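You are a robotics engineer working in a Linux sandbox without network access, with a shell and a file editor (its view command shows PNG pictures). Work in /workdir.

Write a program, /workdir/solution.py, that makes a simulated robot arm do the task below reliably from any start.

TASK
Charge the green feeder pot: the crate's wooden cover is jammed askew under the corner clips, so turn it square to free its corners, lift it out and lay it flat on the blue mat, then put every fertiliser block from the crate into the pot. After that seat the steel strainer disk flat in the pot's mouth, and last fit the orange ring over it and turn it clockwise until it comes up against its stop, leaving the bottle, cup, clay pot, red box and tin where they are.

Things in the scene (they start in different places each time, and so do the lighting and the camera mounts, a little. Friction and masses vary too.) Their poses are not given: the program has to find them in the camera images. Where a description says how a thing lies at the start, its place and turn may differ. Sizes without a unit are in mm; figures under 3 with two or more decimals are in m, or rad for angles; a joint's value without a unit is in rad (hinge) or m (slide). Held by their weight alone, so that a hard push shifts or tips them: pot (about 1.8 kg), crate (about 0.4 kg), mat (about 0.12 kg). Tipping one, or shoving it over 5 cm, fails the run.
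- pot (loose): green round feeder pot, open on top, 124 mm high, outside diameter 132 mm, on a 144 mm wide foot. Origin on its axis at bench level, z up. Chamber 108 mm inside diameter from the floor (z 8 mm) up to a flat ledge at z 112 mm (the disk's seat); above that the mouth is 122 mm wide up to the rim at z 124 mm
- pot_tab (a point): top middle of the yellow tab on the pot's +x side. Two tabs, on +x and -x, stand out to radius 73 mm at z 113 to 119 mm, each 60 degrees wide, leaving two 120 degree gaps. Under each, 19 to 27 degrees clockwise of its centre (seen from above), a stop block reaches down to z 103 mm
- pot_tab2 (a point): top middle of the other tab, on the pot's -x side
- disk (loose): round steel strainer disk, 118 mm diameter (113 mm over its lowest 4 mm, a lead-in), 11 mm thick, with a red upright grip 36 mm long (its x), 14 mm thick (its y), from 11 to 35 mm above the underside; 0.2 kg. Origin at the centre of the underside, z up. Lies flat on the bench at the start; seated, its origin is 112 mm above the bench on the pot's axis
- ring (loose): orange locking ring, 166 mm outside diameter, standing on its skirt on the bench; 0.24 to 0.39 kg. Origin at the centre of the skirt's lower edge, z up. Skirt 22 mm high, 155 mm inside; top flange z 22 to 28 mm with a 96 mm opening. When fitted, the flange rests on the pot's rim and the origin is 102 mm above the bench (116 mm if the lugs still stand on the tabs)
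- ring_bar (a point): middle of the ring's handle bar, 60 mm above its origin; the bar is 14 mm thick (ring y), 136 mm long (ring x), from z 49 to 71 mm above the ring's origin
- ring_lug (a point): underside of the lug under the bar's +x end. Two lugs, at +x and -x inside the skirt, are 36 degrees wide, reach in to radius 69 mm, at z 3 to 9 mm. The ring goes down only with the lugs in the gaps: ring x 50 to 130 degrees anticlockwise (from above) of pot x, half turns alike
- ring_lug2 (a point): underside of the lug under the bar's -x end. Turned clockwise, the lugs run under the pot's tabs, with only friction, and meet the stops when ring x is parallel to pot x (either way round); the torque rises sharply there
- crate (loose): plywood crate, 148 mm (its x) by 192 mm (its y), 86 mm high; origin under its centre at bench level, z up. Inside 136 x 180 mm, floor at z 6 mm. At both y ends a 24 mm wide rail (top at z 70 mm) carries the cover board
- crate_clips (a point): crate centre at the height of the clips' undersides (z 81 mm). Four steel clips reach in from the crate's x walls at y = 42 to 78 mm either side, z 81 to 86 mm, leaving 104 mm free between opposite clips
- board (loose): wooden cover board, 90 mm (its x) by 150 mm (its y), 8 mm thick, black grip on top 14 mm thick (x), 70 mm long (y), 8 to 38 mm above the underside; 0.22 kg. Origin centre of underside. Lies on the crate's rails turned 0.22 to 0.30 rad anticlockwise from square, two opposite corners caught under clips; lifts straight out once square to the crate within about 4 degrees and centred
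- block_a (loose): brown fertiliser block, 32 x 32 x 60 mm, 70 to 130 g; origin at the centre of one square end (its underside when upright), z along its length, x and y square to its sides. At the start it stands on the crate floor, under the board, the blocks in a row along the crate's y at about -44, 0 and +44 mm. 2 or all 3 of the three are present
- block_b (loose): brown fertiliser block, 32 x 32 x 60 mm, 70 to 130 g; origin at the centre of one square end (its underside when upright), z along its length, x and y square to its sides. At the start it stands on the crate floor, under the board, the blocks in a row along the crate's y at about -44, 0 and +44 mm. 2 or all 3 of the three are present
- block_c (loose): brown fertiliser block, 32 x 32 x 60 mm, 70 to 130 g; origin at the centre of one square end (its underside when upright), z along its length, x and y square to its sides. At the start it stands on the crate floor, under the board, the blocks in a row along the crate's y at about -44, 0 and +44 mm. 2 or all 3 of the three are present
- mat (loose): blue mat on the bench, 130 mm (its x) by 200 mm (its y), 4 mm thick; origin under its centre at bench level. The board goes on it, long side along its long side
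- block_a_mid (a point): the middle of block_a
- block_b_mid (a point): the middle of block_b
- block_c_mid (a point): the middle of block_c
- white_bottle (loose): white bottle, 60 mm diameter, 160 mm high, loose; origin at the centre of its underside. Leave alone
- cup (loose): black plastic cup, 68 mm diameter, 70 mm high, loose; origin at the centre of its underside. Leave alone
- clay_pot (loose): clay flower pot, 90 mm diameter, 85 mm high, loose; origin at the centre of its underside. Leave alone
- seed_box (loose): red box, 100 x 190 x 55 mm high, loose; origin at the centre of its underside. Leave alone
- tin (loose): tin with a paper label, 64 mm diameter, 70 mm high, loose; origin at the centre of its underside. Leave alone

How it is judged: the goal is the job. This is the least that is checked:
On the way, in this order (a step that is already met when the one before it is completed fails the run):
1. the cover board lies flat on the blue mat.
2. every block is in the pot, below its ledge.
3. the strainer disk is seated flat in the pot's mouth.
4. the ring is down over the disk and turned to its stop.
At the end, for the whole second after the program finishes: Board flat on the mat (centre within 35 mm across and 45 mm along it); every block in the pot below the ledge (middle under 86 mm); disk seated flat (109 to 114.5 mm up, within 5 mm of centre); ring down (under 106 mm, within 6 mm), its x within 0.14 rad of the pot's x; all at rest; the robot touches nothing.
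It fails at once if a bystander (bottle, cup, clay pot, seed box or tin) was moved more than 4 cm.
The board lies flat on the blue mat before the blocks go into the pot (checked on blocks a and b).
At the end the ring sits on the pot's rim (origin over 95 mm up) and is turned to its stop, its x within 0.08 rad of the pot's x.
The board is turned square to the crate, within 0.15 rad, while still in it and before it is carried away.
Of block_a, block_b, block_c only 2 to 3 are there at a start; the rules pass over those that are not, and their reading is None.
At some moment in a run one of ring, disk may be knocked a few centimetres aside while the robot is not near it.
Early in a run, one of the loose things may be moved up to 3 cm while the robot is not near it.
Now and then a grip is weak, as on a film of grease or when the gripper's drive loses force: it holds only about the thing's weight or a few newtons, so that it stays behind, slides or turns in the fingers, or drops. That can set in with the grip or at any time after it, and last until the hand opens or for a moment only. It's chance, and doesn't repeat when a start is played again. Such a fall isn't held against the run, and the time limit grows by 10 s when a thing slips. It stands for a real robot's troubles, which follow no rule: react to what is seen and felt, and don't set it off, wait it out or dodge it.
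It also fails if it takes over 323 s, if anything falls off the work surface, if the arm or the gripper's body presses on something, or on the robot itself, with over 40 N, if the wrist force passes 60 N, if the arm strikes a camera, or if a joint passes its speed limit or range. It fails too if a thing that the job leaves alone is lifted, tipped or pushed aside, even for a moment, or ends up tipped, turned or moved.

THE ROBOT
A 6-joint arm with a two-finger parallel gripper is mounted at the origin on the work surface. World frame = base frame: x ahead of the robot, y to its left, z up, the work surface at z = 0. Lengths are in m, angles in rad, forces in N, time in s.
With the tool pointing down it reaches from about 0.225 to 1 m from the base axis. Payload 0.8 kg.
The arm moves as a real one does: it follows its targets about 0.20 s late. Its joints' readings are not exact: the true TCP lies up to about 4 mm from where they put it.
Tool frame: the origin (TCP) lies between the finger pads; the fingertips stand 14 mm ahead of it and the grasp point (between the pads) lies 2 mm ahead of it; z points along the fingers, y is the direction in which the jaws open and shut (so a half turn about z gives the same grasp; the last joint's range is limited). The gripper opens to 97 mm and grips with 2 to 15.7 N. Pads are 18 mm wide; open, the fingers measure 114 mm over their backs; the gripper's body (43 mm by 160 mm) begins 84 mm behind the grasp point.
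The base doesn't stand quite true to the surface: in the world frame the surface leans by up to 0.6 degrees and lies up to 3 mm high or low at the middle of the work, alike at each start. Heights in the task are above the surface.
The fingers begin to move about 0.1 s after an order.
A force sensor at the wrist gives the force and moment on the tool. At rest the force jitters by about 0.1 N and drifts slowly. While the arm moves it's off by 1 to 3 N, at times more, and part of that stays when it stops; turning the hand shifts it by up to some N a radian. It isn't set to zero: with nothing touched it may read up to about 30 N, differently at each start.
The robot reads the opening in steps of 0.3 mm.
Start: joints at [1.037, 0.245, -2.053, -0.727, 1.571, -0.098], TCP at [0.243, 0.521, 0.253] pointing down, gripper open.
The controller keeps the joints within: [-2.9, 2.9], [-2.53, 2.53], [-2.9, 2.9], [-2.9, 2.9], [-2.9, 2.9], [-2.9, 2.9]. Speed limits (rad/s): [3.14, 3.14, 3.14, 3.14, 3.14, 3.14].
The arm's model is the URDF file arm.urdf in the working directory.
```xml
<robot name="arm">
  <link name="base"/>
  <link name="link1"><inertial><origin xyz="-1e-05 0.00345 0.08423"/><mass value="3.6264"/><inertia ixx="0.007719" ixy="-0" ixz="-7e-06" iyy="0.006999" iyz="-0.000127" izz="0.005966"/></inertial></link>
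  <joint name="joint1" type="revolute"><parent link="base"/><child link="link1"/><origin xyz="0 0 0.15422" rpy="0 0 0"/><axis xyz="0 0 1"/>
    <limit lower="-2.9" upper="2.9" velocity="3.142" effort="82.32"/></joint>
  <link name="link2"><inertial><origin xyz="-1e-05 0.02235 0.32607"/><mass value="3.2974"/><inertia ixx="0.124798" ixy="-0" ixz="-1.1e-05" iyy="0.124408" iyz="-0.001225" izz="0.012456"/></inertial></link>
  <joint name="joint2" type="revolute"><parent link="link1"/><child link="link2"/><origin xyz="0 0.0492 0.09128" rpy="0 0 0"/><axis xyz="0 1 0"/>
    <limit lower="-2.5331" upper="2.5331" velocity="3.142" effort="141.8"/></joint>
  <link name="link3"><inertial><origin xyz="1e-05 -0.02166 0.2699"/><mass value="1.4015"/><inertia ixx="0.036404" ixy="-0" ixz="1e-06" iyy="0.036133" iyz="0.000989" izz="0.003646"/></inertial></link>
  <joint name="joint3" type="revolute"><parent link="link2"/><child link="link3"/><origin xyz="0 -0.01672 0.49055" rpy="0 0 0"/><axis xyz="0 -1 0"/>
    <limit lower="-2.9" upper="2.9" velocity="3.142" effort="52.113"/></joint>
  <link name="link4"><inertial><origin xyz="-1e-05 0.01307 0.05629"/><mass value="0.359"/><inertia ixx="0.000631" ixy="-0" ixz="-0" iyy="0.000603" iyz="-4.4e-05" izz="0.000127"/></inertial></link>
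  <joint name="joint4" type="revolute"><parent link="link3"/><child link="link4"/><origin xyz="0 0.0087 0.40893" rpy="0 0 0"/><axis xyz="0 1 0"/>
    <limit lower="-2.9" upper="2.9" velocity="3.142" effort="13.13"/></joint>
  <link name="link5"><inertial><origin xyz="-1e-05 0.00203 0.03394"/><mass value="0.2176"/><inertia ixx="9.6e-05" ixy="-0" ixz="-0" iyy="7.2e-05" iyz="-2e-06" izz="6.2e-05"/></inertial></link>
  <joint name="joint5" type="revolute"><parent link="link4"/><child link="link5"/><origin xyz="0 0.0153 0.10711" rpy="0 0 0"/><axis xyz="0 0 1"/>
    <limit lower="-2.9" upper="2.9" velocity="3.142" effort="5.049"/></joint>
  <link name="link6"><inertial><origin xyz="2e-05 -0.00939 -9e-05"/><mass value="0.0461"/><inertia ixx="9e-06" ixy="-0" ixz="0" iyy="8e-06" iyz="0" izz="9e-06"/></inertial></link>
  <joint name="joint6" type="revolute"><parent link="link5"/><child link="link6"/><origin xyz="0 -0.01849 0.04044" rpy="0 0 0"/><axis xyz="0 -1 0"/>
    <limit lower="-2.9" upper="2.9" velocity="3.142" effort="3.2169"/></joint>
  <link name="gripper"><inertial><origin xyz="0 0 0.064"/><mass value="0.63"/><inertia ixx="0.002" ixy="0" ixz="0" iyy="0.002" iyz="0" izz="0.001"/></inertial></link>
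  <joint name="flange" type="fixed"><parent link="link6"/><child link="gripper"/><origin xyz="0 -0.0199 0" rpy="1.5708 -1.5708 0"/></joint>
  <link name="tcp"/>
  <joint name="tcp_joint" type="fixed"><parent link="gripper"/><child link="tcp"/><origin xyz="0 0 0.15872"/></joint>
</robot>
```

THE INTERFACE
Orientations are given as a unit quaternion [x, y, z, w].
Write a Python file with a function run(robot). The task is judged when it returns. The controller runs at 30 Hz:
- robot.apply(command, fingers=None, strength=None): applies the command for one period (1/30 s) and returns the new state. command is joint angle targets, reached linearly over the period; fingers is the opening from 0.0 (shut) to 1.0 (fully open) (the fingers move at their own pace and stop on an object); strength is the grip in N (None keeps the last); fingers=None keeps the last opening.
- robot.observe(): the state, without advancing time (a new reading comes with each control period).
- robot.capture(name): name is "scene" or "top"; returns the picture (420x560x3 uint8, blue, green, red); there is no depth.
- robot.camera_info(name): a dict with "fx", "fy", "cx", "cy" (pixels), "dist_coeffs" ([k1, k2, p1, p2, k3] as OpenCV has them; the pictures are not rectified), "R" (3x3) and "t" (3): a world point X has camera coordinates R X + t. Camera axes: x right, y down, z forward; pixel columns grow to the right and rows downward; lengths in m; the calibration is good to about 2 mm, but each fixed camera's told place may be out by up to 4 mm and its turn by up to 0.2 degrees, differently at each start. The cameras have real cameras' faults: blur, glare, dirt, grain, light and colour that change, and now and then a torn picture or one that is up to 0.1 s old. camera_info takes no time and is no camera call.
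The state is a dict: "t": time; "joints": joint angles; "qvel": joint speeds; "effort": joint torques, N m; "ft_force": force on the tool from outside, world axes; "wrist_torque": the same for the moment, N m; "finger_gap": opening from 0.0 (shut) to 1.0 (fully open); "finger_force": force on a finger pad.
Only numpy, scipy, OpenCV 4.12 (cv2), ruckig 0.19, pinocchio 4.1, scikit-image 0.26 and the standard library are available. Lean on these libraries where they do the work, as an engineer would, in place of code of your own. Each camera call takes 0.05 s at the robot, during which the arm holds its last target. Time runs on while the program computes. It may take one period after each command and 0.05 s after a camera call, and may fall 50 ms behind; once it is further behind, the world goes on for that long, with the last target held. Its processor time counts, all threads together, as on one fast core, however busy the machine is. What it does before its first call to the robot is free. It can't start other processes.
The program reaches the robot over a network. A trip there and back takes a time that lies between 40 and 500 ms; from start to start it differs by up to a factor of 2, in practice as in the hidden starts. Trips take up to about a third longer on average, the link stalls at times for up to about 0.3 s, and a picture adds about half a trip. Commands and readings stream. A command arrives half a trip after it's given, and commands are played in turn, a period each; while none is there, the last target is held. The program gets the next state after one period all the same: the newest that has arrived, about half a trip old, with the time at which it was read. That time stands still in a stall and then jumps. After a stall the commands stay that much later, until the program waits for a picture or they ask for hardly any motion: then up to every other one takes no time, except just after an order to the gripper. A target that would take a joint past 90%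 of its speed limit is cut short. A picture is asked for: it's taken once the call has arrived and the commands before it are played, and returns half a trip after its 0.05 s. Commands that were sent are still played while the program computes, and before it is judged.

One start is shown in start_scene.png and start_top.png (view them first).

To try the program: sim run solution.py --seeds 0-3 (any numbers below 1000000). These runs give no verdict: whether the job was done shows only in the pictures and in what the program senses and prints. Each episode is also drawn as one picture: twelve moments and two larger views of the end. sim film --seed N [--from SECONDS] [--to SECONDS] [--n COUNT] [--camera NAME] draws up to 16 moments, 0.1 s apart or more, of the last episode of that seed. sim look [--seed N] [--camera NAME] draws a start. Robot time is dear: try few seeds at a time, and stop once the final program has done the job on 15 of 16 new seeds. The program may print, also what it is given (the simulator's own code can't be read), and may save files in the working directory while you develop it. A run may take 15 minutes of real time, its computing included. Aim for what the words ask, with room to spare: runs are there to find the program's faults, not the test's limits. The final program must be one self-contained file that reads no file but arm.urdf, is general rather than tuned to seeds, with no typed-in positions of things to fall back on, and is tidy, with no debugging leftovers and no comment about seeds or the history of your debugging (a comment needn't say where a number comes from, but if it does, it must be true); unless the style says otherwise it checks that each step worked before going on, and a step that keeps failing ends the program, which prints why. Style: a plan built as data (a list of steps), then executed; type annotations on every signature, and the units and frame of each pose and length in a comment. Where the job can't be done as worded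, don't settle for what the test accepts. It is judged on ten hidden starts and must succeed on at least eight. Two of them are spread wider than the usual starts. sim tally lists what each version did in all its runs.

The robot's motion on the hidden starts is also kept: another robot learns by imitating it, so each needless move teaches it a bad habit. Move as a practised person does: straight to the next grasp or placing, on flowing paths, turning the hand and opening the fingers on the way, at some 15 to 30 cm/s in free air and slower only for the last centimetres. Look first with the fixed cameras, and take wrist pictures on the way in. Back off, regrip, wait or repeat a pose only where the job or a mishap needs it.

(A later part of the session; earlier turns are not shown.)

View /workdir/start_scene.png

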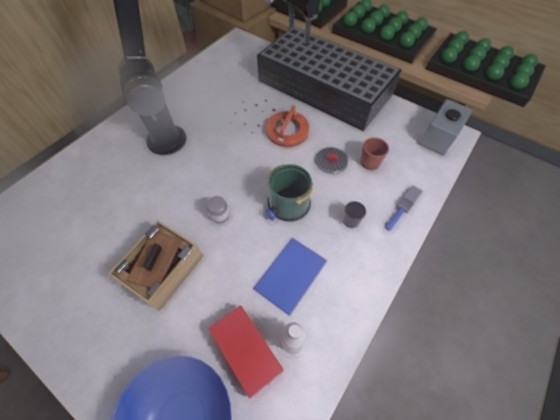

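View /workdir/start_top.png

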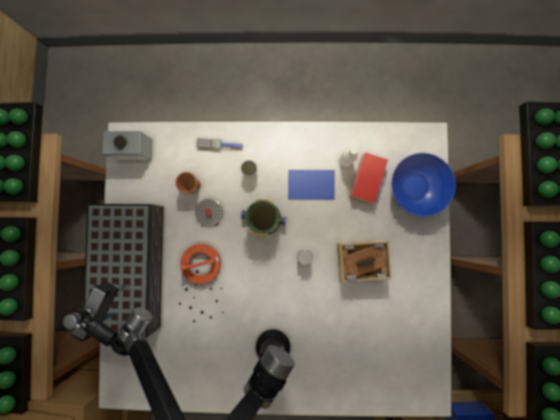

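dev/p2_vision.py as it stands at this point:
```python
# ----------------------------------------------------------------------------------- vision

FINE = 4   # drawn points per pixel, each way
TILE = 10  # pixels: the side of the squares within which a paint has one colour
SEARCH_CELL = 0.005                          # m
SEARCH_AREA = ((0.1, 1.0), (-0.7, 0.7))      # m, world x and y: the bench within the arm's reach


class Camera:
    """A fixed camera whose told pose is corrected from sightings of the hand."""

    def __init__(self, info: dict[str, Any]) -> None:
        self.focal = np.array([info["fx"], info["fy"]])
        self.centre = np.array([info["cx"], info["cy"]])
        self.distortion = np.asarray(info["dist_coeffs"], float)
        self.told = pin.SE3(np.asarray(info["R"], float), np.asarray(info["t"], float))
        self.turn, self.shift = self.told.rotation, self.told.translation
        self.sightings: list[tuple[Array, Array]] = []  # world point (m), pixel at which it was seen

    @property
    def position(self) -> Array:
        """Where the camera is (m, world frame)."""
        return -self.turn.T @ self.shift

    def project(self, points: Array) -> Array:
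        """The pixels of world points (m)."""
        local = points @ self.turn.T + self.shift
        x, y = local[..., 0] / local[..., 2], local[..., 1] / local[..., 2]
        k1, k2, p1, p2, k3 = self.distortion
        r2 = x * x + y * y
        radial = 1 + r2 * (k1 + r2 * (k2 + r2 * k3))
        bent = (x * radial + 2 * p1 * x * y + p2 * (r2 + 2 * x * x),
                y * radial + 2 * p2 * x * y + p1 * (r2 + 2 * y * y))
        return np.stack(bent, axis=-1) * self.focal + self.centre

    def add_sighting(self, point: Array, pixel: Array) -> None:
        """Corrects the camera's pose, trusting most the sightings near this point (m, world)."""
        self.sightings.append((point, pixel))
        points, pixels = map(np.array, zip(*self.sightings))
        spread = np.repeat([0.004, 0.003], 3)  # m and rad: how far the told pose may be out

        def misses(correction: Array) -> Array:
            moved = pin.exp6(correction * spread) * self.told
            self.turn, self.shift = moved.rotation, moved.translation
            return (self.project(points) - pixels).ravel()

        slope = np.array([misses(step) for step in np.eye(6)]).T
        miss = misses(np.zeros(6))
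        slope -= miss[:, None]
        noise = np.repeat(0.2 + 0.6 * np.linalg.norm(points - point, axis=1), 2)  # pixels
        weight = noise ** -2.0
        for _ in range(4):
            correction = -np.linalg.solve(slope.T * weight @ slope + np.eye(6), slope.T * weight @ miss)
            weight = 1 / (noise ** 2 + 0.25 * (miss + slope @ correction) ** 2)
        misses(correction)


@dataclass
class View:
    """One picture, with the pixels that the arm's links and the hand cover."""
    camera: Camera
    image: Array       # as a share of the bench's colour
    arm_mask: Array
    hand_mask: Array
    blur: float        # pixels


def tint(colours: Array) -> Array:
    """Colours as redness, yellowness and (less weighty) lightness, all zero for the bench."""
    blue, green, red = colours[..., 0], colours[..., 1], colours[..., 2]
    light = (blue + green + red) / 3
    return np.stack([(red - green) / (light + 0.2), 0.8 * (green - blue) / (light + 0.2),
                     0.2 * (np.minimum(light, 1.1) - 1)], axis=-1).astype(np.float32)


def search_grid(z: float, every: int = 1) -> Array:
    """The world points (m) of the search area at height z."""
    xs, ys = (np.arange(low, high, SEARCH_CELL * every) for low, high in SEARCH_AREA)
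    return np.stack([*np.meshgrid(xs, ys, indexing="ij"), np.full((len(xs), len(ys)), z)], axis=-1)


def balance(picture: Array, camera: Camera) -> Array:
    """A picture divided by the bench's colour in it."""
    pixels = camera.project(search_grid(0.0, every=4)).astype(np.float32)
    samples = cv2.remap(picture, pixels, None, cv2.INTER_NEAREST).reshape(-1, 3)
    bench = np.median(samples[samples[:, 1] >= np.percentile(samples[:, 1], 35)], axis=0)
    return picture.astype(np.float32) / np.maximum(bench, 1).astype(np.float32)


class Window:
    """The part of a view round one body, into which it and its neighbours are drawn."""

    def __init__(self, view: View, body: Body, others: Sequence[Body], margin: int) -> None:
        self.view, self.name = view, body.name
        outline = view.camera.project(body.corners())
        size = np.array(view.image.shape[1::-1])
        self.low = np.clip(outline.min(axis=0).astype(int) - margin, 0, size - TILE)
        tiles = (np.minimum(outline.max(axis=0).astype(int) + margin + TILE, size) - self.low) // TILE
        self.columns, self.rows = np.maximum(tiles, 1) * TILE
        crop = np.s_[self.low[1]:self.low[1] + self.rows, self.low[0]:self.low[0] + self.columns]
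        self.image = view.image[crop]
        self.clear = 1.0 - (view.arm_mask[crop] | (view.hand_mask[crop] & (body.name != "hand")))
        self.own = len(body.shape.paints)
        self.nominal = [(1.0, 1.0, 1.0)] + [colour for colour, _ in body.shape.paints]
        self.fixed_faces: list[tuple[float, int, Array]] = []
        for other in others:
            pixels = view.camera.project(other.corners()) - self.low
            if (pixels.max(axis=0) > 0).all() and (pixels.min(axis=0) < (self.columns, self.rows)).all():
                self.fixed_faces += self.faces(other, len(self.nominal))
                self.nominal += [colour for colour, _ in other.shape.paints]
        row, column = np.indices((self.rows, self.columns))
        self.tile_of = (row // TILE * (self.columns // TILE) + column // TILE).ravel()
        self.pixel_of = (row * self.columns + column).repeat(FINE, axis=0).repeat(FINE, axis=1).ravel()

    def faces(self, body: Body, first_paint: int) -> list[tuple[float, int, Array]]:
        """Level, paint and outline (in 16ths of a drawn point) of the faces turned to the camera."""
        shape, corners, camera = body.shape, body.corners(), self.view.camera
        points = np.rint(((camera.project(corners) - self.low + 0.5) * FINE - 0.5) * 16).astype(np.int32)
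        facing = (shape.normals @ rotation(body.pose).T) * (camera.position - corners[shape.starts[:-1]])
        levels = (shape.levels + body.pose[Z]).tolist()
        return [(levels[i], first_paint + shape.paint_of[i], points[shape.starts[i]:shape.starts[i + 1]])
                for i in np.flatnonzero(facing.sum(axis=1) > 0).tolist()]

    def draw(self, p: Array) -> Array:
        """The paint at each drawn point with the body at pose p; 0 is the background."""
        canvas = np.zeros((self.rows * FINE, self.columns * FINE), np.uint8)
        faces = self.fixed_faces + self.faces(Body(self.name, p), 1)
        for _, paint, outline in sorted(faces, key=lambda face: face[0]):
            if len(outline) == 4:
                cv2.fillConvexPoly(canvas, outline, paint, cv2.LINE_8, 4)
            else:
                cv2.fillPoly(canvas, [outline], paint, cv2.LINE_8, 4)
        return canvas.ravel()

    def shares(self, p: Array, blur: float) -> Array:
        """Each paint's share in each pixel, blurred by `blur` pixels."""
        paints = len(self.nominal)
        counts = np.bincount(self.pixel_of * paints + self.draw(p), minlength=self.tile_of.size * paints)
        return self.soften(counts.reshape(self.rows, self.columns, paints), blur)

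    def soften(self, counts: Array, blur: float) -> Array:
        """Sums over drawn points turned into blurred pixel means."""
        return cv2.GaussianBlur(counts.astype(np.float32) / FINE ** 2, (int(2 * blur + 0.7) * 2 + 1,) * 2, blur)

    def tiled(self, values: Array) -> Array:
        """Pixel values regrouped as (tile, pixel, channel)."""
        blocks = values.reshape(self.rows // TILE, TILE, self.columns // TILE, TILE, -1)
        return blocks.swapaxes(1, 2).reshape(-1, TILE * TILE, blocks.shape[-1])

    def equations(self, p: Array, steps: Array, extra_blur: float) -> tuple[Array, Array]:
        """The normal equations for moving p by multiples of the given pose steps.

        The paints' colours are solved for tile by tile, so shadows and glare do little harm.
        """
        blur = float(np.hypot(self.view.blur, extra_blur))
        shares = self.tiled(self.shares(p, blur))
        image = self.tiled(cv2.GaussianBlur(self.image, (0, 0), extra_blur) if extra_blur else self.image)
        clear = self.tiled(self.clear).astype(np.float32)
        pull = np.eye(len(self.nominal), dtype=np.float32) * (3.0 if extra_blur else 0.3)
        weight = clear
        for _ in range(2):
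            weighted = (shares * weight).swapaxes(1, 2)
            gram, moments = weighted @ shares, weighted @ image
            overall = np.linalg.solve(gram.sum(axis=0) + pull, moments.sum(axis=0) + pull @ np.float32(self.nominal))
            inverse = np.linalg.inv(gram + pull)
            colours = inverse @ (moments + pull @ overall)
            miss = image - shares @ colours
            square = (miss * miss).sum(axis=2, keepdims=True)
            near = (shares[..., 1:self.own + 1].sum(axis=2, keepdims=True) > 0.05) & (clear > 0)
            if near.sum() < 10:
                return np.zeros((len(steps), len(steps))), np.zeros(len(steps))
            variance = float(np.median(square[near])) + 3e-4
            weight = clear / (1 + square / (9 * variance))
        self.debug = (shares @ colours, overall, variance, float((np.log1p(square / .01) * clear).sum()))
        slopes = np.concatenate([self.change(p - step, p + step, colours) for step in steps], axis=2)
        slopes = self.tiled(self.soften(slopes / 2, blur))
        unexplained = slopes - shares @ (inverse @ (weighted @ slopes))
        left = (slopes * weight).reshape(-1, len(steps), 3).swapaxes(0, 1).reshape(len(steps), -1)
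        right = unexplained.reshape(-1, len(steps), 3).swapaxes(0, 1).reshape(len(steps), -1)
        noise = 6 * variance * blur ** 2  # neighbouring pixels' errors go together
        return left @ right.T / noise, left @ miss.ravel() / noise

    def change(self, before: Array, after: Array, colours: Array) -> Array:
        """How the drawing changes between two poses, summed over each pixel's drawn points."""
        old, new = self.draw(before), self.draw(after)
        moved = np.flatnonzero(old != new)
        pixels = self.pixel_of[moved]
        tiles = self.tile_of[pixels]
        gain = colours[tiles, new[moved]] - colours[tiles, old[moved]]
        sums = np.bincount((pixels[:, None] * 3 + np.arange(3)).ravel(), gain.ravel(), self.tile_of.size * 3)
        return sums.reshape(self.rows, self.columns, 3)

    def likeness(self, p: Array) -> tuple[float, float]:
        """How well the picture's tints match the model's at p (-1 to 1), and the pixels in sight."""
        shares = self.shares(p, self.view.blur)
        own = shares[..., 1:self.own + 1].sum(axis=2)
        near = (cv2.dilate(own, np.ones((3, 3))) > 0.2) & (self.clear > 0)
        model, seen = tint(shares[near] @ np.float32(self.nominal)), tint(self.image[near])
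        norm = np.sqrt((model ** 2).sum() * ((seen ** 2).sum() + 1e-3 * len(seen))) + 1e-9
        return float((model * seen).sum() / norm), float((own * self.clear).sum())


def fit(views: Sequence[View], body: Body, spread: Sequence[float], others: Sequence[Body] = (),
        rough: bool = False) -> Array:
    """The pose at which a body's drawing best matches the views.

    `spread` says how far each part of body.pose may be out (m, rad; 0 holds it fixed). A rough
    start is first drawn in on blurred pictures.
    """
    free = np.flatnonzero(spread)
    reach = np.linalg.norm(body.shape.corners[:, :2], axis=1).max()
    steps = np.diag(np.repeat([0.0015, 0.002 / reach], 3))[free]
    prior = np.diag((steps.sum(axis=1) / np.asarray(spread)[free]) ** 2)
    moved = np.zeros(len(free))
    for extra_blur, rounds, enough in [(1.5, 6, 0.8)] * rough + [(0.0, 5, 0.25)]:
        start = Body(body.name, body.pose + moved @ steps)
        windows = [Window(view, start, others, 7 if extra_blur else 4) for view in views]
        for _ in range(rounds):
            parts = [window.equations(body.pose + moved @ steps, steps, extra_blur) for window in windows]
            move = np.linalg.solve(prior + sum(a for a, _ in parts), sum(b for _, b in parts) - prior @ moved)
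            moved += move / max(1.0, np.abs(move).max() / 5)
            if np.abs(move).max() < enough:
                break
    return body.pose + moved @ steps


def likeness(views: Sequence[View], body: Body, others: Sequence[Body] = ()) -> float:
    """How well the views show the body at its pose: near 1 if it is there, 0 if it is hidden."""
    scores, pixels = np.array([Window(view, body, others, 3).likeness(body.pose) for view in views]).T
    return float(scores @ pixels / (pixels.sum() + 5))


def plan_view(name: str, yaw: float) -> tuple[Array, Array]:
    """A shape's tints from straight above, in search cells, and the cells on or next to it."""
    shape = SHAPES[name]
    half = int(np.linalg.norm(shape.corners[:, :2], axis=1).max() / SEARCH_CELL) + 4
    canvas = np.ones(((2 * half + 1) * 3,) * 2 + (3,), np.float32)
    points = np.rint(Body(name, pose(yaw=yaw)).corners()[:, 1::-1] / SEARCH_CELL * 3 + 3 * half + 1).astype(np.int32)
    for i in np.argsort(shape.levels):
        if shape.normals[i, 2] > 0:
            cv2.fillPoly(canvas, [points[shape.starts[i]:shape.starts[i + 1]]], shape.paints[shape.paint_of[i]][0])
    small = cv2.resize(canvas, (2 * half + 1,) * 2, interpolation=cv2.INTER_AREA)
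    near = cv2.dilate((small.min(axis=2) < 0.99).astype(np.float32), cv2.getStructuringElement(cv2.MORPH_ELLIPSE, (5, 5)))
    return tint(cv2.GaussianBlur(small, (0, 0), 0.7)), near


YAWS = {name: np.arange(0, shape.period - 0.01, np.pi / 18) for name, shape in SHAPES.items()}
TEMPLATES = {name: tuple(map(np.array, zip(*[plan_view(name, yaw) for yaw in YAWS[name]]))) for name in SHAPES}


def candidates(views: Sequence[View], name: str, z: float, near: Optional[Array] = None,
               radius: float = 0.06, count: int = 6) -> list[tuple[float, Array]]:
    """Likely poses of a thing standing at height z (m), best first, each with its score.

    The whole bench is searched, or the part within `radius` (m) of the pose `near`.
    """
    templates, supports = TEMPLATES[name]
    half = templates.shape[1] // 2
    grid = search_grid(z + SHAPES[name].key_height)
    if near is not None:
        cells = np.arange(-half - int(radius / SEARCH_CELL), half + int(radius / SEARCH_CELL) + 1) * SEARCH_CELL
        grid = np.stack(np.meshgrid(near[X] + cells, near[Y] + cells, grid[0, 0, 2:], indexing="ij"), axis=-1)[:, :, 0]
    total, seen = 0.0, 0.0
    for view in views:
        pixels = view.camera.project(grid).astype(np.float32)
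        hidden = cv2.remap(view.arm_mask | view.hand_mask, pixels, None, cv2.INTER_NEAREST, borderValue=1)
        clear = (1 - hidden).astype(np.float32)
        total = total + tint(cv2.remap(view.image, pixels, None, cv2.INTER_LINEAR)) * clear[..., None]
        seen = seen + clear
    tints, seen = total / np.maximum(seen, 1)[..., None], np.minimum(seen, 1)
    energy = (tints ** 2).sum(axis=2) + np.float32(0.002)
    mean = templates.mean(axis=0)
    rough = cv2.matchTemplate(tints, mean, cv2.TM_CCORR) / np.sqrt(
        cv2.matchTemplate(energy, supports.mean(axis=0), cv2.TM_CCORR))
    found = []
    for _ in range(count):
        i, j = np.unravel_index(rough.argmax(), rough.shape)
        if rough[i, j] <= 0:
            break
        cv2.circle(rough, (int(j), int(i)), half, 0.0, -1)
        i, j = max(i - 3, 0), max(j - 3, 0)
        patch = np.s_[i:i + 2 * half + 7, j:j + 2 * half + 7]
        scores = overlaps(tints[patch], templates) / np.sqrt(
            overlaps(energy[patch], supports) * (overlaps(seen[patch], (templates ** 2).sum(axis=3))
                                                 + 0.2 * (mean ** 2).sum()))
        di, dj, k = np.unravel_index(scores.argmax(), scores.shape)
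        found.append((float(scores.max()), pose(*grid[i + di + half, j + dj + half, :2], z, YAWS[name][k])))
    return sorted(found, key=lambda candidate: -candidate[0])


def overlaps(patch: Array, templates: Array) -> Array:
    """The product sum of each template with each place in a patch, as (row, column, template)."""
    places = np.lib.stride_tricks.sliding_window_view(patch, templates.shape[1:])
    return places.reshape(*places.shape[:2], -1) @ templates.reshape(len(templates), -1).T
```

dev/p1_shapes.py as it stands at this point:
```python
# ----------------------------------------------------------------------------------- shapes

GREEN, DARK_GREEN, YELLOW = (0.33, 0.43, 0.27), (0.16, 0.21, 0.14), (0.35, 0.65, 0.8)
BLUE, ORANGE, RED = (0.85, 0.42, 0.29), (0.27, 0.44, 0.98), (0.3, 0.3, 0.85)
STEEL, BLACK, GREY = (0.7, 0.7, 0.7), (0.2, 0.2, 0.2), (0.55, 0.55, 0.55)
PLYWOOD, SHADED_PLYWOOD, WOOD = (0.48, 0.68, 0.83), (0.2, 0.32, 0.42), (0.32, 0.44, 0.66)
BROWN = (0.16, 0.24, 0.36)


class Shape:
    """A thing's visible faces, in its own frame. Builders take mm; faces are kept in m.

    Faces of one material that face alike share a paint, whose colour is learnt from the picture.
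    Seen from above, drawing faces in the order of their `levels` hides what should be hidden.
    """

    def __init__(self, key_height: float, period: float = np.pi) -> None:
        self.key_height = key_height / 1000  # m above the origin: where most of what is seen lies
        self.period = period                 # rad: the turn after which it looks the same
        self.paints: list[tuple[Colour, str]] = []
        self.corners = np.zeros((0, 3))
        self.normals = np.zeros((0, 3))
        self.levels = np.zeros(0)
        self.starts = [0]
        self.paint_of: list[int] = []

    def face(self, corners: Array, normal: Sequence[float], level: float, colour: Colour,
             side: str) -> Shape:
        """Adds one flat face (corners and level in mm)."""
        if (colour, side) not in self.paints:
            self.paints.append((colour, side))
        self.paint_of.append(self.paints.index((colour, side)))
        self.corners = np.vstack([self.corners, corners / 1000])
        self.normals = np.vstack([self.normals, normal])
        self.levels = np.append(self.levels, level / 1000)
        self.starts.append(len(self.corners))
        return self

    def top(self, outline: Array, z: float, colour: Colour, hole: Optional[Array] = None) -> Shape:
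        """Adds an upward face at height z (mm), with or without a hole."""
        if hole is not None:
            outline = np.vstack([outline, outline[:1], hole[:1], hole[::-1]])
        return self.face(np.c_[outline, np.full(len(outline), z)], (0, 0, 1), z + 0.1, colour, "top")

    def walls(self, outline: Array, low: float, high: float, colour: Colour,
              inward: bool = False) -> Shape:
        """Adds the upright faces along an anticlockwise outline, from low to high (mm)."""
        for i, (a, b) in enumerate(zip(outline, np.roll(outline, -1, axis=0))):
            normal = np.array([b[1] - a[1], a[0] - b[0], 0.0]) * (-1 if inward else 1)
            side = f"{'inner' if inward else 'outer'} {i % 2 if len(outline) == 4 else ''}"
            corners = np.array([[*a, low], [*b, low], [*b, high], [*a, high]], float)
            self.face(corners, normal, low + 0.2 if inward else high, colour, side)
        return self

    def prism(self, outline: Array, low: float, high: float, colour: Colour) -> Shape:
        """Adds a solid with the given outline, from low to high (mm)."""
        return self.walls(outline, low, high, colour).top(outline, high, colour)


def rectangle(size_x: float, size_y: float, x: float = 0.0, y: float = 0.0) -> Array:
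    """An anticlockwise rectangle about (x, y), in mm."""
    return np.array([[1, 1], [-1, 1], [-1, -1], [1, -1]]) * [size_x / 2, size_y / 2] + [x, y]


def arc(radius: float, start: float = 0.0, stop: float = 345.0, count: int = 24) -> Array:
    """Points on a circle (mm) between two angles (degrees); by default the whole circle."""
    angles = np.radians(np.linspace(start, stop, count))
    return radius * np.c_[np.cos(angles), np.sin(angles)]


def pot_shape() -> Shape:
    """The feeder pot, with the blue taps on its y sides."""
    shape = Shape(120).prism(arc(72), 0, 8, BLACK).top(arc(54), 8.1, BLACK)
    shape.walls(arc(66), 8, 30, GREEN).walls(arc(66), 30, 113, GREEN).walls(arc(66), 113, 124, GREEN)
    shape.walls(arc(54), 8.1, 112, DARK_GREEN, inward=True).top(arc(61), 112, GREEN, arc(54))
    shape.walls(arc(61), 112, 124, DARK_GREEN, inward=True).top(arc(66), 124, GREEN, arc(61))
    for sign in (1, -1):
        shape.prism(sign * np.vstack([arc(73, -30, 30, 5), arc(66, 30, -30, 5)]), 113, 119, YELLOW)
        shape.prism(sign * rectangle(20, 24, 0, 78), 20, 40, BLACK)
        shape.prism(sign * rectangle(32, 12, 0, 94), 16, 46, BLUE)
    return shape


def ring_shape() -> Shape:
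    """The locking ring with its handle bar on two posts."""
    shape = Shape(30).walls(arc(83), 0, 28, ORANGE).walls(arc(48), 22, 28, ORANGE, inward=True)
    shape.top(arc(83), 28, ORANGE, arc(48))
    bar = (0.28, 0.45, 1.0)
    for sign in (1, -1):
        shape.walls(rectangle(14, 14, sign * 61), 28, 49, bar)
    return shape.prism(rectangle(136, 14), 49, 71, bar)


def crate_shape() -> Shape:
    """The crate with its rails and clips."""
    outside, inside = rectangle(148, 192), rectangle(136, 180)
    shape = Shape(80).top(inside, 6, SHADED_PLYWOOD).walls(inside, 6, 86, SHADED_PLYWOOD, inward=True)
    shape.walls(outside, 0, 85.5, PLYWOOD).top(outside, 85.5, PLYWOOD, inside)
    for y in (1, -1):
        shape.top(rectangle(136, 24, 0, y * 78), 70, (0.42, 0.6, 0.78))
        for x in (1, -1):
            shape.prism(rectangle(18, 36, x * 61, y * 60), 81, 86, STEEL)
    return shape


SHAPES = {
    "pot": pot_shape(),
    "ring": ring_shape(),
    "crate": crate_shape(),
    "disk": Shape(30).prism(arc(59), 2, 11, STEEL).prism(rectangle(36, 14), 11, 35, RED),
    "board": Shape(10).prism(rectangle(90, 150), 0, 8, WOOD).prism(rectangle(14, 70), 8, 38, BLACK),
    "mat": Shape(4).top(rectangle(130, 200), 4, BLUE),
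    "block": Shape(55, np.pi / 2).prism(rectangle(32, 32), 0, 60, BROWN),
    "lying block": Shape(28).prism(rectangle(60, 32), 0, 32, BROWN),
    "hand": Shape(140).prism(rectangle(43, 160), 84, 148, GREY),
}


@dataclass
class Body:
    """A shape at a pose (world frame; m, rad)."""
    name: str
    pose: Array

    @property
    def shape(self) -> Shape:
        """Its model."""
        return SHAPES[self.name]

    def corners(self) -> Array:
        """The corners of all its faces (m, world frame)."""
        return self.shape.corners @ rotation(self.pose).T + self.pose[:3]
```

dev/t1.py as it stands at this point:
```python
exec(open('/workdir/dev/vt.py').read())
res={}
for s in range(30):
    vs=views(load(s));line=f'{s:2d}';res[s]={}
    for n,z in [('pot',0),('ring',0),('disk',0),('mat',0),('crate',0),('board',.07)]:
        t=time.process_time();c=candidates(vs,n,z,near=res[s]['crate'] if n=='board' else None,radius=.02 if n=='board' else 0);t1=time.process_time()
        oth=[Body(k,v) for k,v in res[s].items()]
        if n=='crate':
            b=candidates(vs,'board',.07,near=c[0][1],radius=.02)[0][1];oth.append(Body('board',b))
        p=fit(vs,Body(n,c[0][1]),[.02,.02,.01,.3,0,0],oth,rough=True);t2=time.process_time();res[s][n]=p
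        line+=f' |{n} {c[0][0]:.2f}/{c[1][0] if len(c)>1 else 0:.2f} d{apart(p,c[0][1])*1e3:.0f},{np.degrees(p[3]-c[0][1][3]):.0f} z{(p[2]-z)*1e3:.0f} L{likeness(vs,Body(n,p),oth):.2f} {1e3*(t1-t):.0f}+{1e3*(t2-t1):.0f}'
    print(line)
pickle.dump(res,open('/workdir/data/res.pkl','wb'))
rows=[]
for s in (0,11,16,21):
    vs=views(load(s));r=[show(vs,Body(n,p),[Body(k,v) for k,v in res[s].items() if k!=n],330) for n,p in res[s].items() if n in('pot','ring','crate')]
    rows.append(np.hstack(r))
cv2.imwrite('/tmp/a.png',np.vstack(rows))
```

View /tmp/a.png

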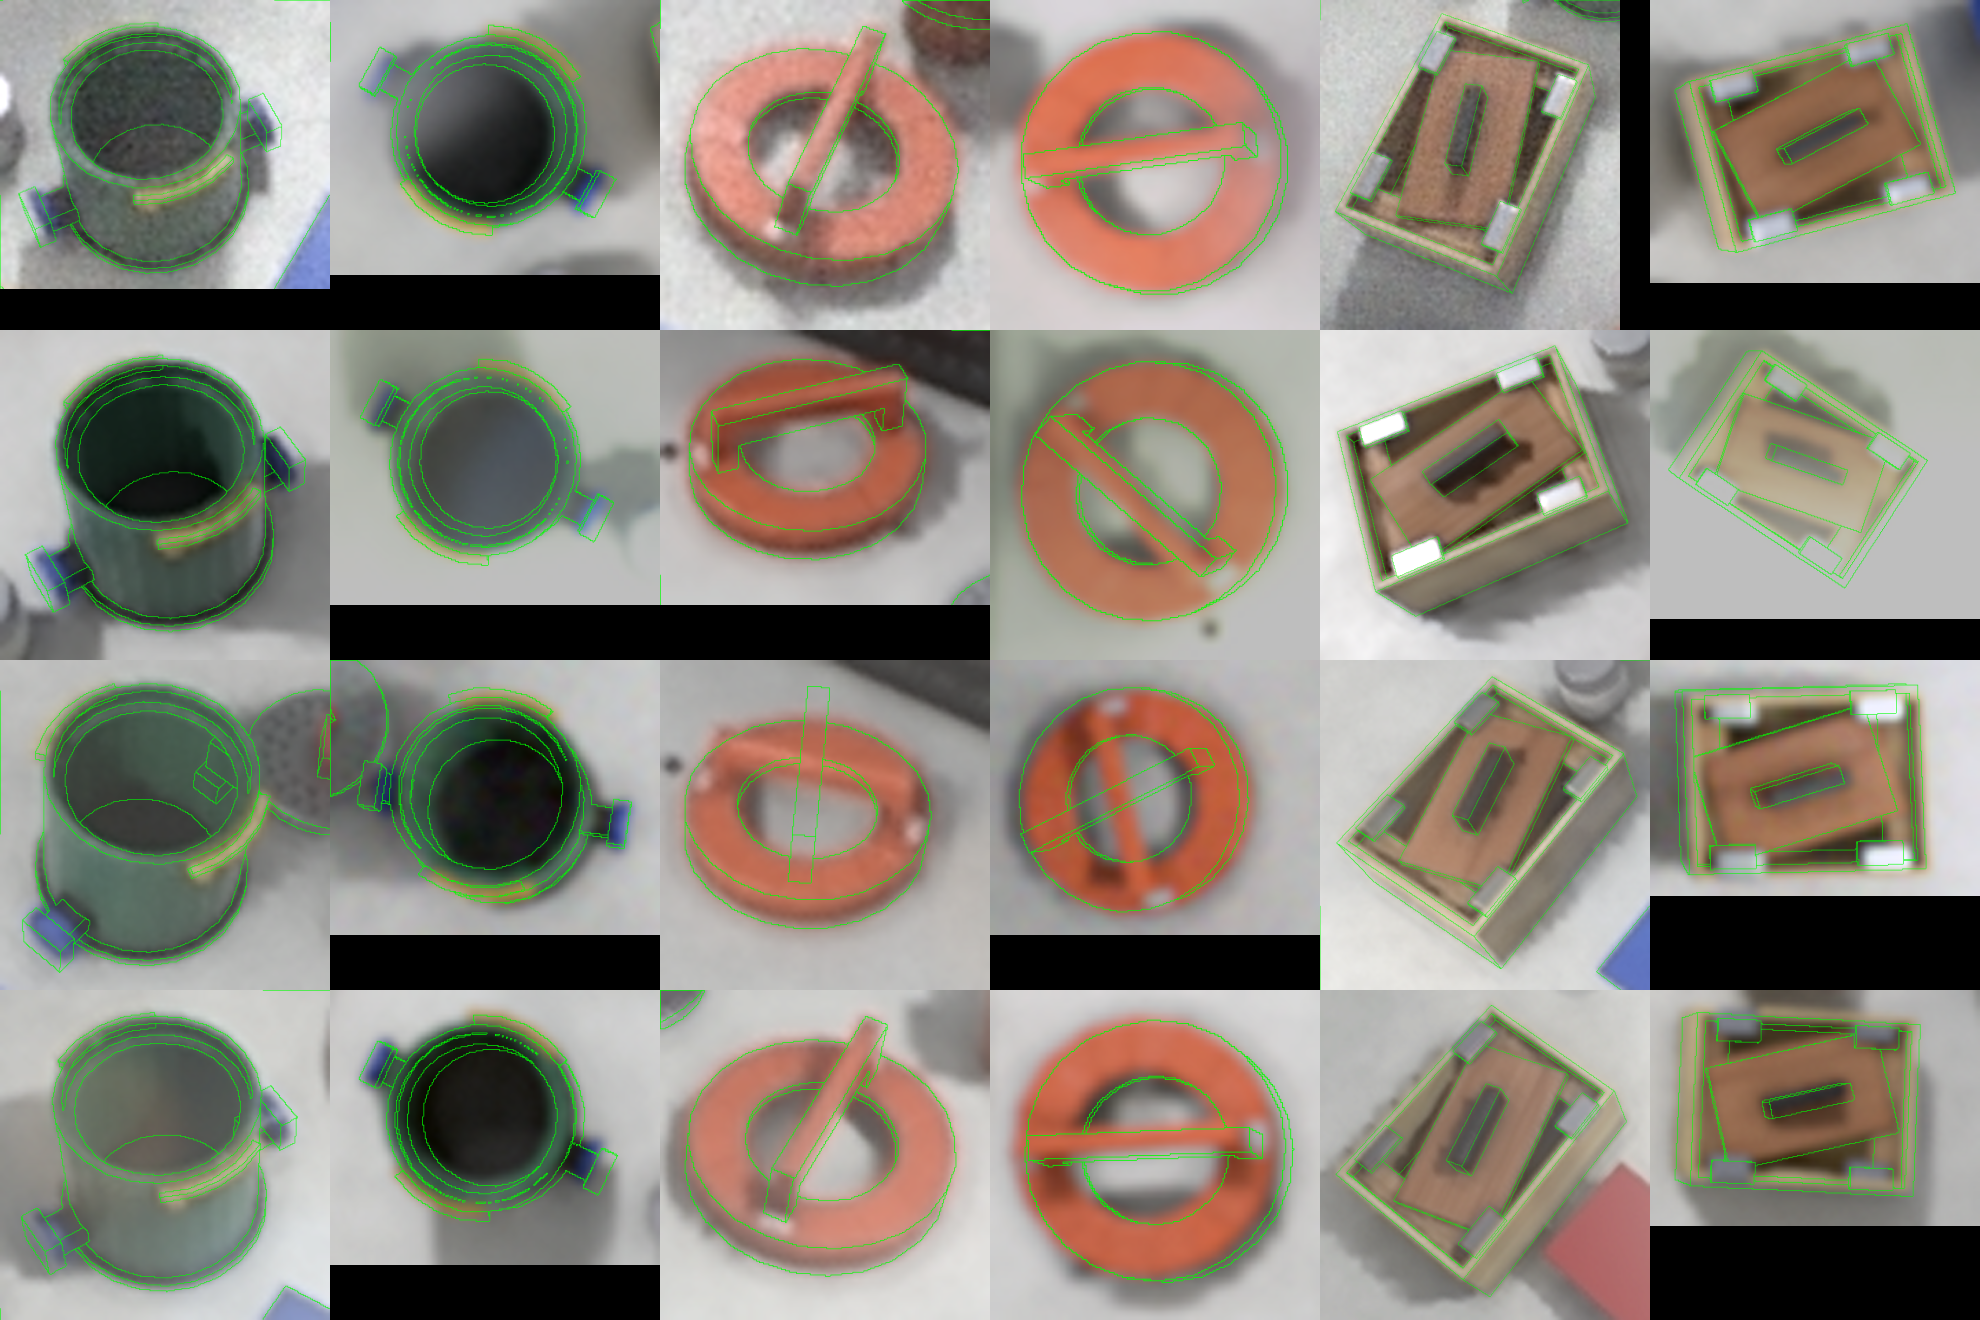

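```bash
cd /workdir; python - <<'E'
s=open('dev/p2_vision.py').read()
a=s.index('def fit(');b=s.index('def likeness(views')
s=s[:a]+'''def fit(views: Sequence[View], body: Body, spread: Sequence[float], others: Sequence[Body] = (),
        rough: bool = False) -> Array:
    """The pose at which a body's drawing best matches the views.

    `spread` says how far each part of body.pose may be out (m, rad; 0 holds it fixed; x and y are
    always free). Each view may shift by its camera's doubt. A rough start is first drawn in on
    blurred pictures.
    """
    free = np.flatnonzero(spread)
    reach = np.linalg.norm(body.shape.corners[:, :2], axis=1).max()
    steps = np.diag(np.repeat([0.0015, 0.002 / reach], 3))[free]
    doubts = np.repeat([view.camera.doubt for view in views], 2)
    prior = np.diag(np.r_[steps.sum(axis=1) / np.asarray(spread)[free], steps[0, 0] / doubts] ** 2)
    unknowns = np.zeros(len(prior))  # in steps: the pose's free parts, then each view's x and y shift
    picks = [np.eye(len(free), len(prior)) for _ in views]
    for i, pick in enumerate(picks):
        pick[[0, 1], len(free) + 2 * i + np.arange(2)] = 1
    for extra_blur, rounds, enough in [(1.5, 6, 0.8)] * rough + [(0.0, 5, 0.25)]:
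        start = Body(body.name, body.pose + unknowns[:len(free)] @ steps)
        windows = [Window(view, start, others, 7 if extra_blur else 4) for view in views]
        for _ in range(rounds):
            matrix, vector = prior.copy(), -prior @ unknowns
            for window, pick in zip(windows, picks):
                a, b = window.equations(body.pose + pick @ unknowns @ steps, steps, extra_blur)
                matrix += pick.T @ a @ pick
                vector += pick.T @ b
            move = np.linalg.solve(matrix, vector)
            unknowns += move / max(1.0, np.abs(move).max() / 5)
            if np.abs(move).max() < enough:
                break
    return body.pose + unknowns[:len(free)] @ steps


def best_yaw(views: Sequence[View], body: Body, others: Sequence[Body] = ()) -> Array:
    """The body's pose with the yaw, out of a coarse set, that looks most like the views."""
    windows = [Window(view, body, others, 6) for view in views]
    turned = [np.r_[body.pose[:3], yaw, body.pose[TILT]] for yaw in YAWS[body.name]]
    return max(turned, key=lambda p: sum(np.prod(window.likeness(p)) for window in windows))


'''+s[b:]
s=s.replace('''    def project(self''','''    @property
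    def doubt(self) -> float:
        """How far (m) what it shows may be from where the arm would put it."""
        return 0.001 if self.sightings else 0.005

    def project(self''')
open('dev/p2_vision.py','w').write(s)
s=open('dev/p1_shapes.py').read()
s=s.replace('''    shape.walls(arc(54), 8.1, 112, DARK_GREEN, inward=True).top(arc(61), 112, GREEN, arc(54))
''','''    shape.walls(arc(54), 8.1, 50, DARK_GREEN, inward=True).walls(arc(54), 50, 112, DARK_GREEN, inward=True)
    shape.top(arc(61), 112, GREEN, arc(54))
''').replace('(0.7, 0.7, 0.7)','(0.9, 0.9, 0.9)')
open('dev/p1_shapes.py','w').write(s)
E
cat > dev/t1.py <<'E'
exec(open('/workdir/dev/vt.py').read())
res={}
for s in range(30):
    vs=views(load(s));line=f'{s:2d}';res[s]={}
    for n,z in [('pot',0),('ring',0),('disk',0),('mat',0),('crate',0),('board',.07)]:
        t=time.process_time();c=candidates(vs,n,z,near=res[s]['crate'] if n=='board' else None,radius=.02 if n=='board' else 0);t1=time.process_time()
        oth=[Body(k,v) for k,v in res[s].items()]
        p=c[0][1]
        if n=='crate':
            oth.append(Body('board',p+pose(z=.07,yaw=.26)))
        if n=='board': p=res[s]['crate']+pose(z=.07,yaw=.26)
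        if n in('ring','disk'):
            p=fit(vs,Body(n,p),[.02,.02,0,0,0,0],oth,rough=True);p=best_yaw(vs,Body(n,p),oth)
        p0=p;p=fit(vs,Body(n,p),[.02,.02,.003,.3,0,0],oth,rough=n not in('ring','disk'));t2=time.process_time();res[s][n]=p
        one=[fit([v],Body(n,p),[.02,.02,0,.3,0,0],oth) for v in vs];dd=one[0]-one[1]
        line+=f' |{n} {c[0][0]:.2f}/{c[1][0] if len(c)>1 else 0:.2f} {np.degrees(p[3]-p0[3]):3.0f} [{dd[0]*1e3:3.0f} {dd[1]*1e3:3.0f} {np.degrees(dd[3]):4.1f}] L{likeness(vs,Body(n,p),oth):.2f}'
    r=relative(res[s]['crate'],res[s]['board'])
    print(line,r[:4].round(3))
pickle.dump(res,open('/workdir/data/res.pkl','wb'))
for n in res[0]:
    A=np.array([res[s][n] for s in res]);A[:,3]=wrap(A[:,3],np.pi);print(n,A.min(0)[:4],A.max(0)[:4])
print(sorted(round(apart(r['pot'],r['disk']),3) for r in res.values()))
E
python dev/t1.py
```

```text
 0 |pot 0.71/0.49   2 [ -1   1 -0.7] L0.81 |ring 0.85/0.68  -0 [  0  -0 -1.3] L0.95 |disk 0.46/0.39   3 [  1  -1  3.0] L0.51 |mat 0.88/0.83  -4 [  2  -4  0.1] L0.96 |crate 0.82/0.64  -5 [  2  -3  0.0] L0.92 |board 0.83/0.00  -2 [  3  -3  0.2] L0.98 [0.    0.002 0.072 0.22 ]
 1 |pot 0.73/0.47  -4 [  2  -2  0.1] L0.85 |ring 0.88/0.64   8 [  5  -5 -2.6] L0.95 |disk 0.79/0.39   1 [  7  -8  5.1] L0.83 |mat 0.91/0.83  -3 [  3  -2 -0.4] L0.99 |crate 0.83/0.69  -3 [  5  -5  0.0] L0.92 |board 0.82/0.00  -0 [  3  -2 -1.8] L0.98 [ 0.    -0.005  0.067  0.254]
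 2 |pot 0.64/0.53 -16 [ -7   6  2.6] L0.80 |ring 0.84/0.66  -2 [ -3  -0  2.9] L0.92 |disk 0.74/0.41  -9 [ -1   3 -0.6] L0.77 |mat 0.91/0.83   3 [ -4   0  0.1] L0.98 |crate 0.87/0.67  -2 [ -5   1  0.1] L0.92 |board 0.81/0.00  -1 [ -4   2  0.7] L0.96 [0.    0.001 0.072 0.236]
 3 |pot 0.68/0.49   3 [ -1   2  2.2] L0.84 |ring 0.83/0.67   2 [  2  -4 -0.2] L0.96 |disk 0.74/0.39  -4 [  3  -4 -0.0] L0.78 |mat 0.90/0.82   4 [ -1   2  0.1] L0.98 |crate 0.85/0.69  -1 [ -1   1 -0.3] L0.93 |board 0.81/0.00  -0 [ -2   3  0.3] L0.97 [0.    0.005 0.066 0.258]
 4 |pot 0.70/0.50   5 [ -0   3  0.7] L0.87 |ring 0.87/0.64  -3 [ -0  -1  0.3] L0.93 |disk 0.74/0.39   2 [  1  -2  6.0] L0.82 |mat 0.90/0.83  -4 [  2  -0 -0.0] L0.98 |crate 0.86/0.70   2 [  5  -4  0.2] L0.92 |board 0.80/0.00  -0 [  2  -2 -1.1] L0.96 [ 0.002 -0.001  0.069  0.258]
 5 |pot 0.64/0.50  -1 [ -2   2  1.2] L0.85 |ring 0.83/0.67  -6 [ -0  -1 -0.6] L0.93 |disk 0.53/0.38   5 [  0   0  1.2] L0.70 |mat 0.90/0.83  -5 [ -1  -3  0.7] L0.99 |crate 0.85/0.65  -0 [  1  -5  0.4] L0.90 |board 0.80/0.00  -1 [ -0  -3  1.4] L0.95 [-0.002  0.003  0.068  0.237]
 6 |pot 0.75/0.48   4 [ -5   4  1.2] L0.84 |ring 0.86/0.68   0 [ -1  -1  0.7] L0.97 |disk 0.74/0.40  -4 [  1  -4 -1.0] L0.81 |mat 0.90/0.83   5 [ -1   1  0.3] L0.99 |crate 0.83/0.68   4 [  2  -3 -0.1] L0.90 |board 0.81/0.00   1 [  2  -3 -0.3] L0.96 [-0.001  0.004  0.069  0.284]
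 7 |pot 0.72/0.49  -5 [ -2   2 -0.5] L0.87 |ring 0.86/0.68  -8 [ -0   0  1.6] L0.97 |disk 0.75/0.39  -2 [  0   4 -6.4] L0.85 |mat 0.90/0.83  -4 [ -3   1 -0.0] L0.99 |crate 0.84/0.66   4 [ -6   2  0.3] L0.93 |board 0.80/0.00  -1 [ -4  -3  0.1] L0.96 [0.003 0.001 0.073 0.241]
 8 |pot 0.73/0.47   6 [ -1   3  0.3] L0.89 |ring 0.88/0.67  -3 [  6  -7  1.5] L0.96 |disk 0.76/0.39  -6 [  4  -9 18.9] L0.75 |mat 0.91/0.82  -2 [  1   2  0.0] L0.99 |crate 0.82/0.67  -3 [  1  -0 -0.3] L0.91 |board 0.80/0.00  -2 [ -0  -0  0.3] L0.96 [ 0.002 -0.001  0.069  0.231]
 9 |pot 0.65/0.50   5 [ -8   3 -0.3] L0.81 |ring 0.80/0.65   6 [ -4   0  9.0] L0.86 |disk 0.63/0.44   8 [ -4   2 -1.1] L0.61 |mat 0.91/0.83   1 [ -3   0 -0.1] L0.98 |crate 0.84/0.65  -5 [ -7  -1  0.1] L0.90 |board 0.81/0.00  -2 [ -6  -1 -0.3] L0.95 [-0.    -0.002  0.073  0.231]
10 |pot 0.75/0.47   1 [  2   5  1.1] L0.85 |ring 0.84/0.68   2 [  5   0  2.4] L0.95 |disk 0.73/0.40  -2 [ 10  -5 -5.2] L0.76 |mat 0.91/0.83   1 [  6  -1  0.0] L0.98 |crate 0.84/0.68  -1 [  4  -1 -0.5] L0.91 |board 0.82/0.00  -0 [  6  -1  0.5] L0.97 [0.001 0.003 0.073 0.253]
11 |pot 0.68/0.51   3 [ -3   1 -0.4] L0.85 |ring 0.84/0.65  -5 [  1  -5  2.8] L0.96 |disk 0.74/0.38  -2 [  4  -7 -2.7] L0.81 |mat 0.89/0.83   4 [ -2   5  0.1] L0.96 |crate 0.81/0.72  -4 [ -0  -0  0.3] L0.87 |board 0.78/0.00  -0 [  0  -1 -0.4] L0.93 [-0.003 -0.002  0.074  0.256]
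12 |pot 0.71/0.47   0 [  2  -4 -2.1] L0.89 |ring 0.85/0.69   7 [  6 -12 -0.1] L0.93 |disk 0.74/0.38   4 [  4 -13 -1.0] L0.82 |mat 0.90/0.80  -5 [ -1  -4  0.0] L0.98 |crate 0.83/0.68  -4 [ -1  -5  0.1] L0.93 |board 0.83/0.00  -0 [ -2  -3  3.1] L0.97 [0.001 0.003 0.07  0.256]
13 |pot 0.66/0.48 -11 [ -6  -2 -0.3] L0.84 |ring 0.84/0.67   1 [ -2  -8 -3.9] L0.93 |disk 0.67/0.39   0 [ -3  -7  3.0] L0.70 |mat 0.90/0.83   2 [ -7  -6  0.7] L0.93 |crate 0.85/0.65  -3 [ -6  -4 -0.0] L0.91 |board 0.80/0.00   1 [ -5  -4  0.8] L0.96 [-0.003 -0.002  0.074  0.285]
14 |pot 0.65/0.50 -10 [ -1   1  3.5] L0.78 |ring 0.86/0.64  -7 [  0  -1  0.4] L0.97 |disk 0.76/0.39  -1 [  2  -3  6.9] L0.86 |mat 0.90/0.84  -5 [ -2   1 -0.0] L0.99 |crate 0.85/0.69   1 [ -1  -1 -0.0] L0.91 |board 0.81/0.00  -2 [ -2  -1 -0.2] L0.97 [-0.001  0.002  0.07   0.22 ]
15 |pot 0.69/0.52   4 [  0   2  0.7] L0.91 |ring 0.86/0.66  -7 [  3  -4 -0.4] L0.97 |disk 0.71/0.38  -1 [  2  -2 -3.1] L0.85 |mat 0.91/0.82   1 [ -2   1 -0.1] L0.99 |crate 0.85/0.68  -1 [  0  -1 -0.2] L0.94 |board 0.83/0.00   1 [ -0  -1  0.9] L0.98 [-0.001  0.004  0.068  0.283]
16 |pot 0.73/0.47   1 [  2   6 -0.1] L0.88 |ring 0.85/0.66   2 [  4   3  0.8] L0.97 |disk 0.70/0.38  -2 [  4   0  8.1] L0.76 |mat 0.91/0.82  -1 [  2   8 -0.1] L0.98 |crate 0.83/0.69   2 [  4   6 -0.1] L0.89 |board 0.83/0.00   0 [  6   4  0.5] L0.97 [-0.001  0.004  0.071  0.264]
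17 |pot 0.72/0.50   2 [  3   1  1.6] L0.81 |ring 0.83/0.63   4 [  5  -1  1.0] L0.93 |disk 0.71/0.38   4 [  5  -3 -7.2] L0.74 |mat 0.90/0.83  -4 [  5  -1 -0.2] L0.98 |crate 0.85/0.68  -1 [  6  -4 -0.2] L0.90 |board 0.80/0.00   1 [  3   0 -0.8] L0.96 [-0.    -0.006  0.067  0.269]
18 |pot 0.74/0.47   4 [ -0   4 -0.6] L0.86 |ring 0.85/0.66   5 [  0   0 -0.9] L0.95 |disk 0.67/0.39   1 [  2  -0 -6.3] L0.71 |mat 0.91/0.84   1 [  3   3  0.4] L0.98 |crate 0.83/0.71  -0 [ -0   1  0.1] L0.88 |board 0.79/0.00   1 [  2   0 -0.0] L0.96 [ 0.001 -0.004  0.077  0.275]
19 |pot 0.71/0.53   4 [ -8   0  0.8] L0.87 |ring 0.87/0.64   3 [ -5  -4  0.5] L0.97 |disk 0.74/0.38   1 [ -9  -4 11.8] L0.81 |mat 0.91/0.81  -4 [ -9   0 -0.0] L0.98 |crate 0.84/0.70  -5 [ -6  -3  0.1] L0.89 |board 0.79/0.00  -0 [ -5  -3  0.7] L0.94 [-0.     0.004  0.071  0.254]
20 |pot 0.70/0.48   2 [ -0   2  0.4] L0.88 |ring 0.86/0.66   1 [  2  -6 -0.6] L0.97 |disk 0.69/0.39  -1 [  5  -7  2.7] L0.76 |mat 0.91/0.82  -3 [ -1   3 -0.0] L0.99 |crate 0.80/0.68  -1 [ -1   3 -0.3] L0.89 |board 0.79/0.00  -1 [  0   1 -0.0] L0.95 [0.004 0.001 0.077 0.24 ]
21 |pot 0.73/0.48   6 [ -3  -2 -0.0] L0.82 |ring 0.87/0.67   5 [ -3  -4 -0.7] L0.95 |disk 0.73/0.39   3 [  1  -3  3.4] L0.78 |mat 0.90/0.82   1 [ -3  -4  0.1] L0.97 |crate 0.83/0.65  -1 [ -7  -3 -0.1] L0.91 |board 0.82/0.00   1 [ -5  -3  2.4] L0.97 [0.001 0.001 0.07  0.272]
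22 |pot 0.71/0.47   6 [  1   0 -0.2] L0.83 |ring 0.85/0.69  -6 [  0  -2  1.9] L0.96 |disk 0.73/0.41  -3 [  2  -2  0.7] L0.74 |mat 0.91/0.83   0 [ -3   4  0.2] L0.99 |crate 0.83/0.67  -4 [ -2   2  0.3] L0.92 |board 0.83/0.00  -2 [ -4   4 -0.0] L0.97 [-0.003  0.     0.066  0.22 ]
23 |pot 0.72/0.50   7 [  1   3 -0.6] L0.88 |ring 0.87/0.66  -0 [  1   1 -0.0] L0.97 |disk 0.71/0.37  -1 [  5   4  1.8] L0.79 |mat 0.90/0.84  -3 [  1   3  0.0] L0.98 |crate 0.85/0.68  -5 [ -1   4  0.3] L0.93 |board 0.81/0.00  -1 [  1  -3  1.3] L0.97 [-0.001 -0.002  0.077  0.251]
24 |pot 0.73/0.50   2 [ -1   1  0.4] L0.87 |ring 0.87/0.66   3 [  5  -6 -2.9] L0.95 |disk 0.59/0.45  -1 [  5  -4  5.5] L0.70 |mat 0.90/0.83   4 [  2  -1 -0.1] L0.97 |crate 0.87/0.68   1 [  4  -3  0.3] L0.93 |board 0.81/0.00  -1 [  4  -4  0.5] L0.97 [-0.001 -0.001  0.069  0.245]
25 |pot 0.70/0.49  -7 [  2  -2 -0.1] L0.92 |ring 0.85/0.65   5 [  4  -4  0.6] L0.96 |disk 0.73/0.38   1 [  7  -7  4.4] L0.86 |mat 0.90/0.82   4 [  1  -2 -0.4] L0.99 |crate 0.84/0.69  -3 [  2  -1 -0.3] L0.92 |board 0.81/0.00   3 [  4  -7  1.0] L0.97 [-0.001 -0.004  0.072  0.304]
26 |pot 0.69/0.51   3 [  0   0 -0.4] L0.89 |ring 0.85/0.68  -7 [  4  -5  0.7] L0.96 |disk 0.71/0.40  -1 [  4  -7 -2.4] L0.75 |mat 0.91/0.83  -3 [  3  -0  0.4] L0.99 |crate 0.84/0.70  -4 [  2  -1  0.6] L0.91 |board 0.81/0.00  -1 [  5  -1  1.0] L0.96 [ 0.002 -0.004  0.076  0.243]
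27 |pot 0.71/0.48  -0 [  2   3 -0.2] L0.89 |ring 0.87/0.68  -1 [  2   0  0.7] L0.97 |disk 0.76/0.38   7 [  8   0 -1.2] L0.82 |mat 0.90/0.84  -5 [ -2   7 -0.1] L0.99 |crate 0.84/0.68   4 [ -2   6 -0.1] L0.93 |board 0.83/0.00  -2 [ -0   1 -0.4] L0.98 [-0.002  0.004  0.069  0.234]
28 |pot 0.72/0.50   1 [  2   1  1.3] L0.88 |ring 0.86/0.70  -4 [  2   0  0.9] L0.98 |disk 0.76/0.39   1 [  4   1 -8.2] L0.84 |mat 0.91/0.84  -3 [ -0   2 -0.4] L0.99 |crate 0.83/0.66  -3 [ -2   1  0.1] L0.93 |board 0.83/0.00   2 [  1  -1 -0.1] L0.98 [-0.001  0.004  0.075  0.296]
29 |pot 0.69/0.51  -1 [  2   0  0.1] L0.76 |ring 0.85/0.65  -2 [  5  -2  0.7] L0.95 |disk 0.75/0.40  -0 [  8  -1 -6.3] L0.74 |mat 0.90/0.80   2 [  1  -0 -0.1] L0.97 |crate 0.86/0.66  -2 [  3  -3 -0.5] L0.93 |board 0.81/0.00  -0 [  2  -1  1.0] L0.96 [-0.003 -0.002  0.068  0.254]
pot [ 0.4579 -0.1039 -0.0104 -0.5014] [0.6123 0.1613 0.0029 0.8813]
ring [ 0.3563  0.0982  0.0006 -1.4843] [0.6638 0.3644 0.0106 1.345 ]
disk [ 0.3247  0.1677 -0.0015 -1.5616] [0.6978 0.378  0.0135 1.5616]
mat [ 0.5651 -0.2029 -0.0101 -0.1057] [0.7148 0.0174 0.0051 0.1131]
crate [ 0.3636 -0.4111 -0.0062 -0.5902] [ 0.5548 -0.2225  0.0079  0.519 ]
board [ 0.3662 -0.4097  0.0608 -0.3391] [ 0.5559 -0.219   0.0783  0.7942]
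[0.157, 0.161, 0.173, 0.175, 0.183, 0.183, 0.207, 0.207, 0.209, 0.21, 0.218, 0.231, 0.232, 0.252, 0.253, 0.263, 0.268, 0.269, 0.277, 0.303, 0.304, 0.306, 0.307, 0.331, 0.334, 0.367, 0.376, 0.388, 0.388, 0.393]
```

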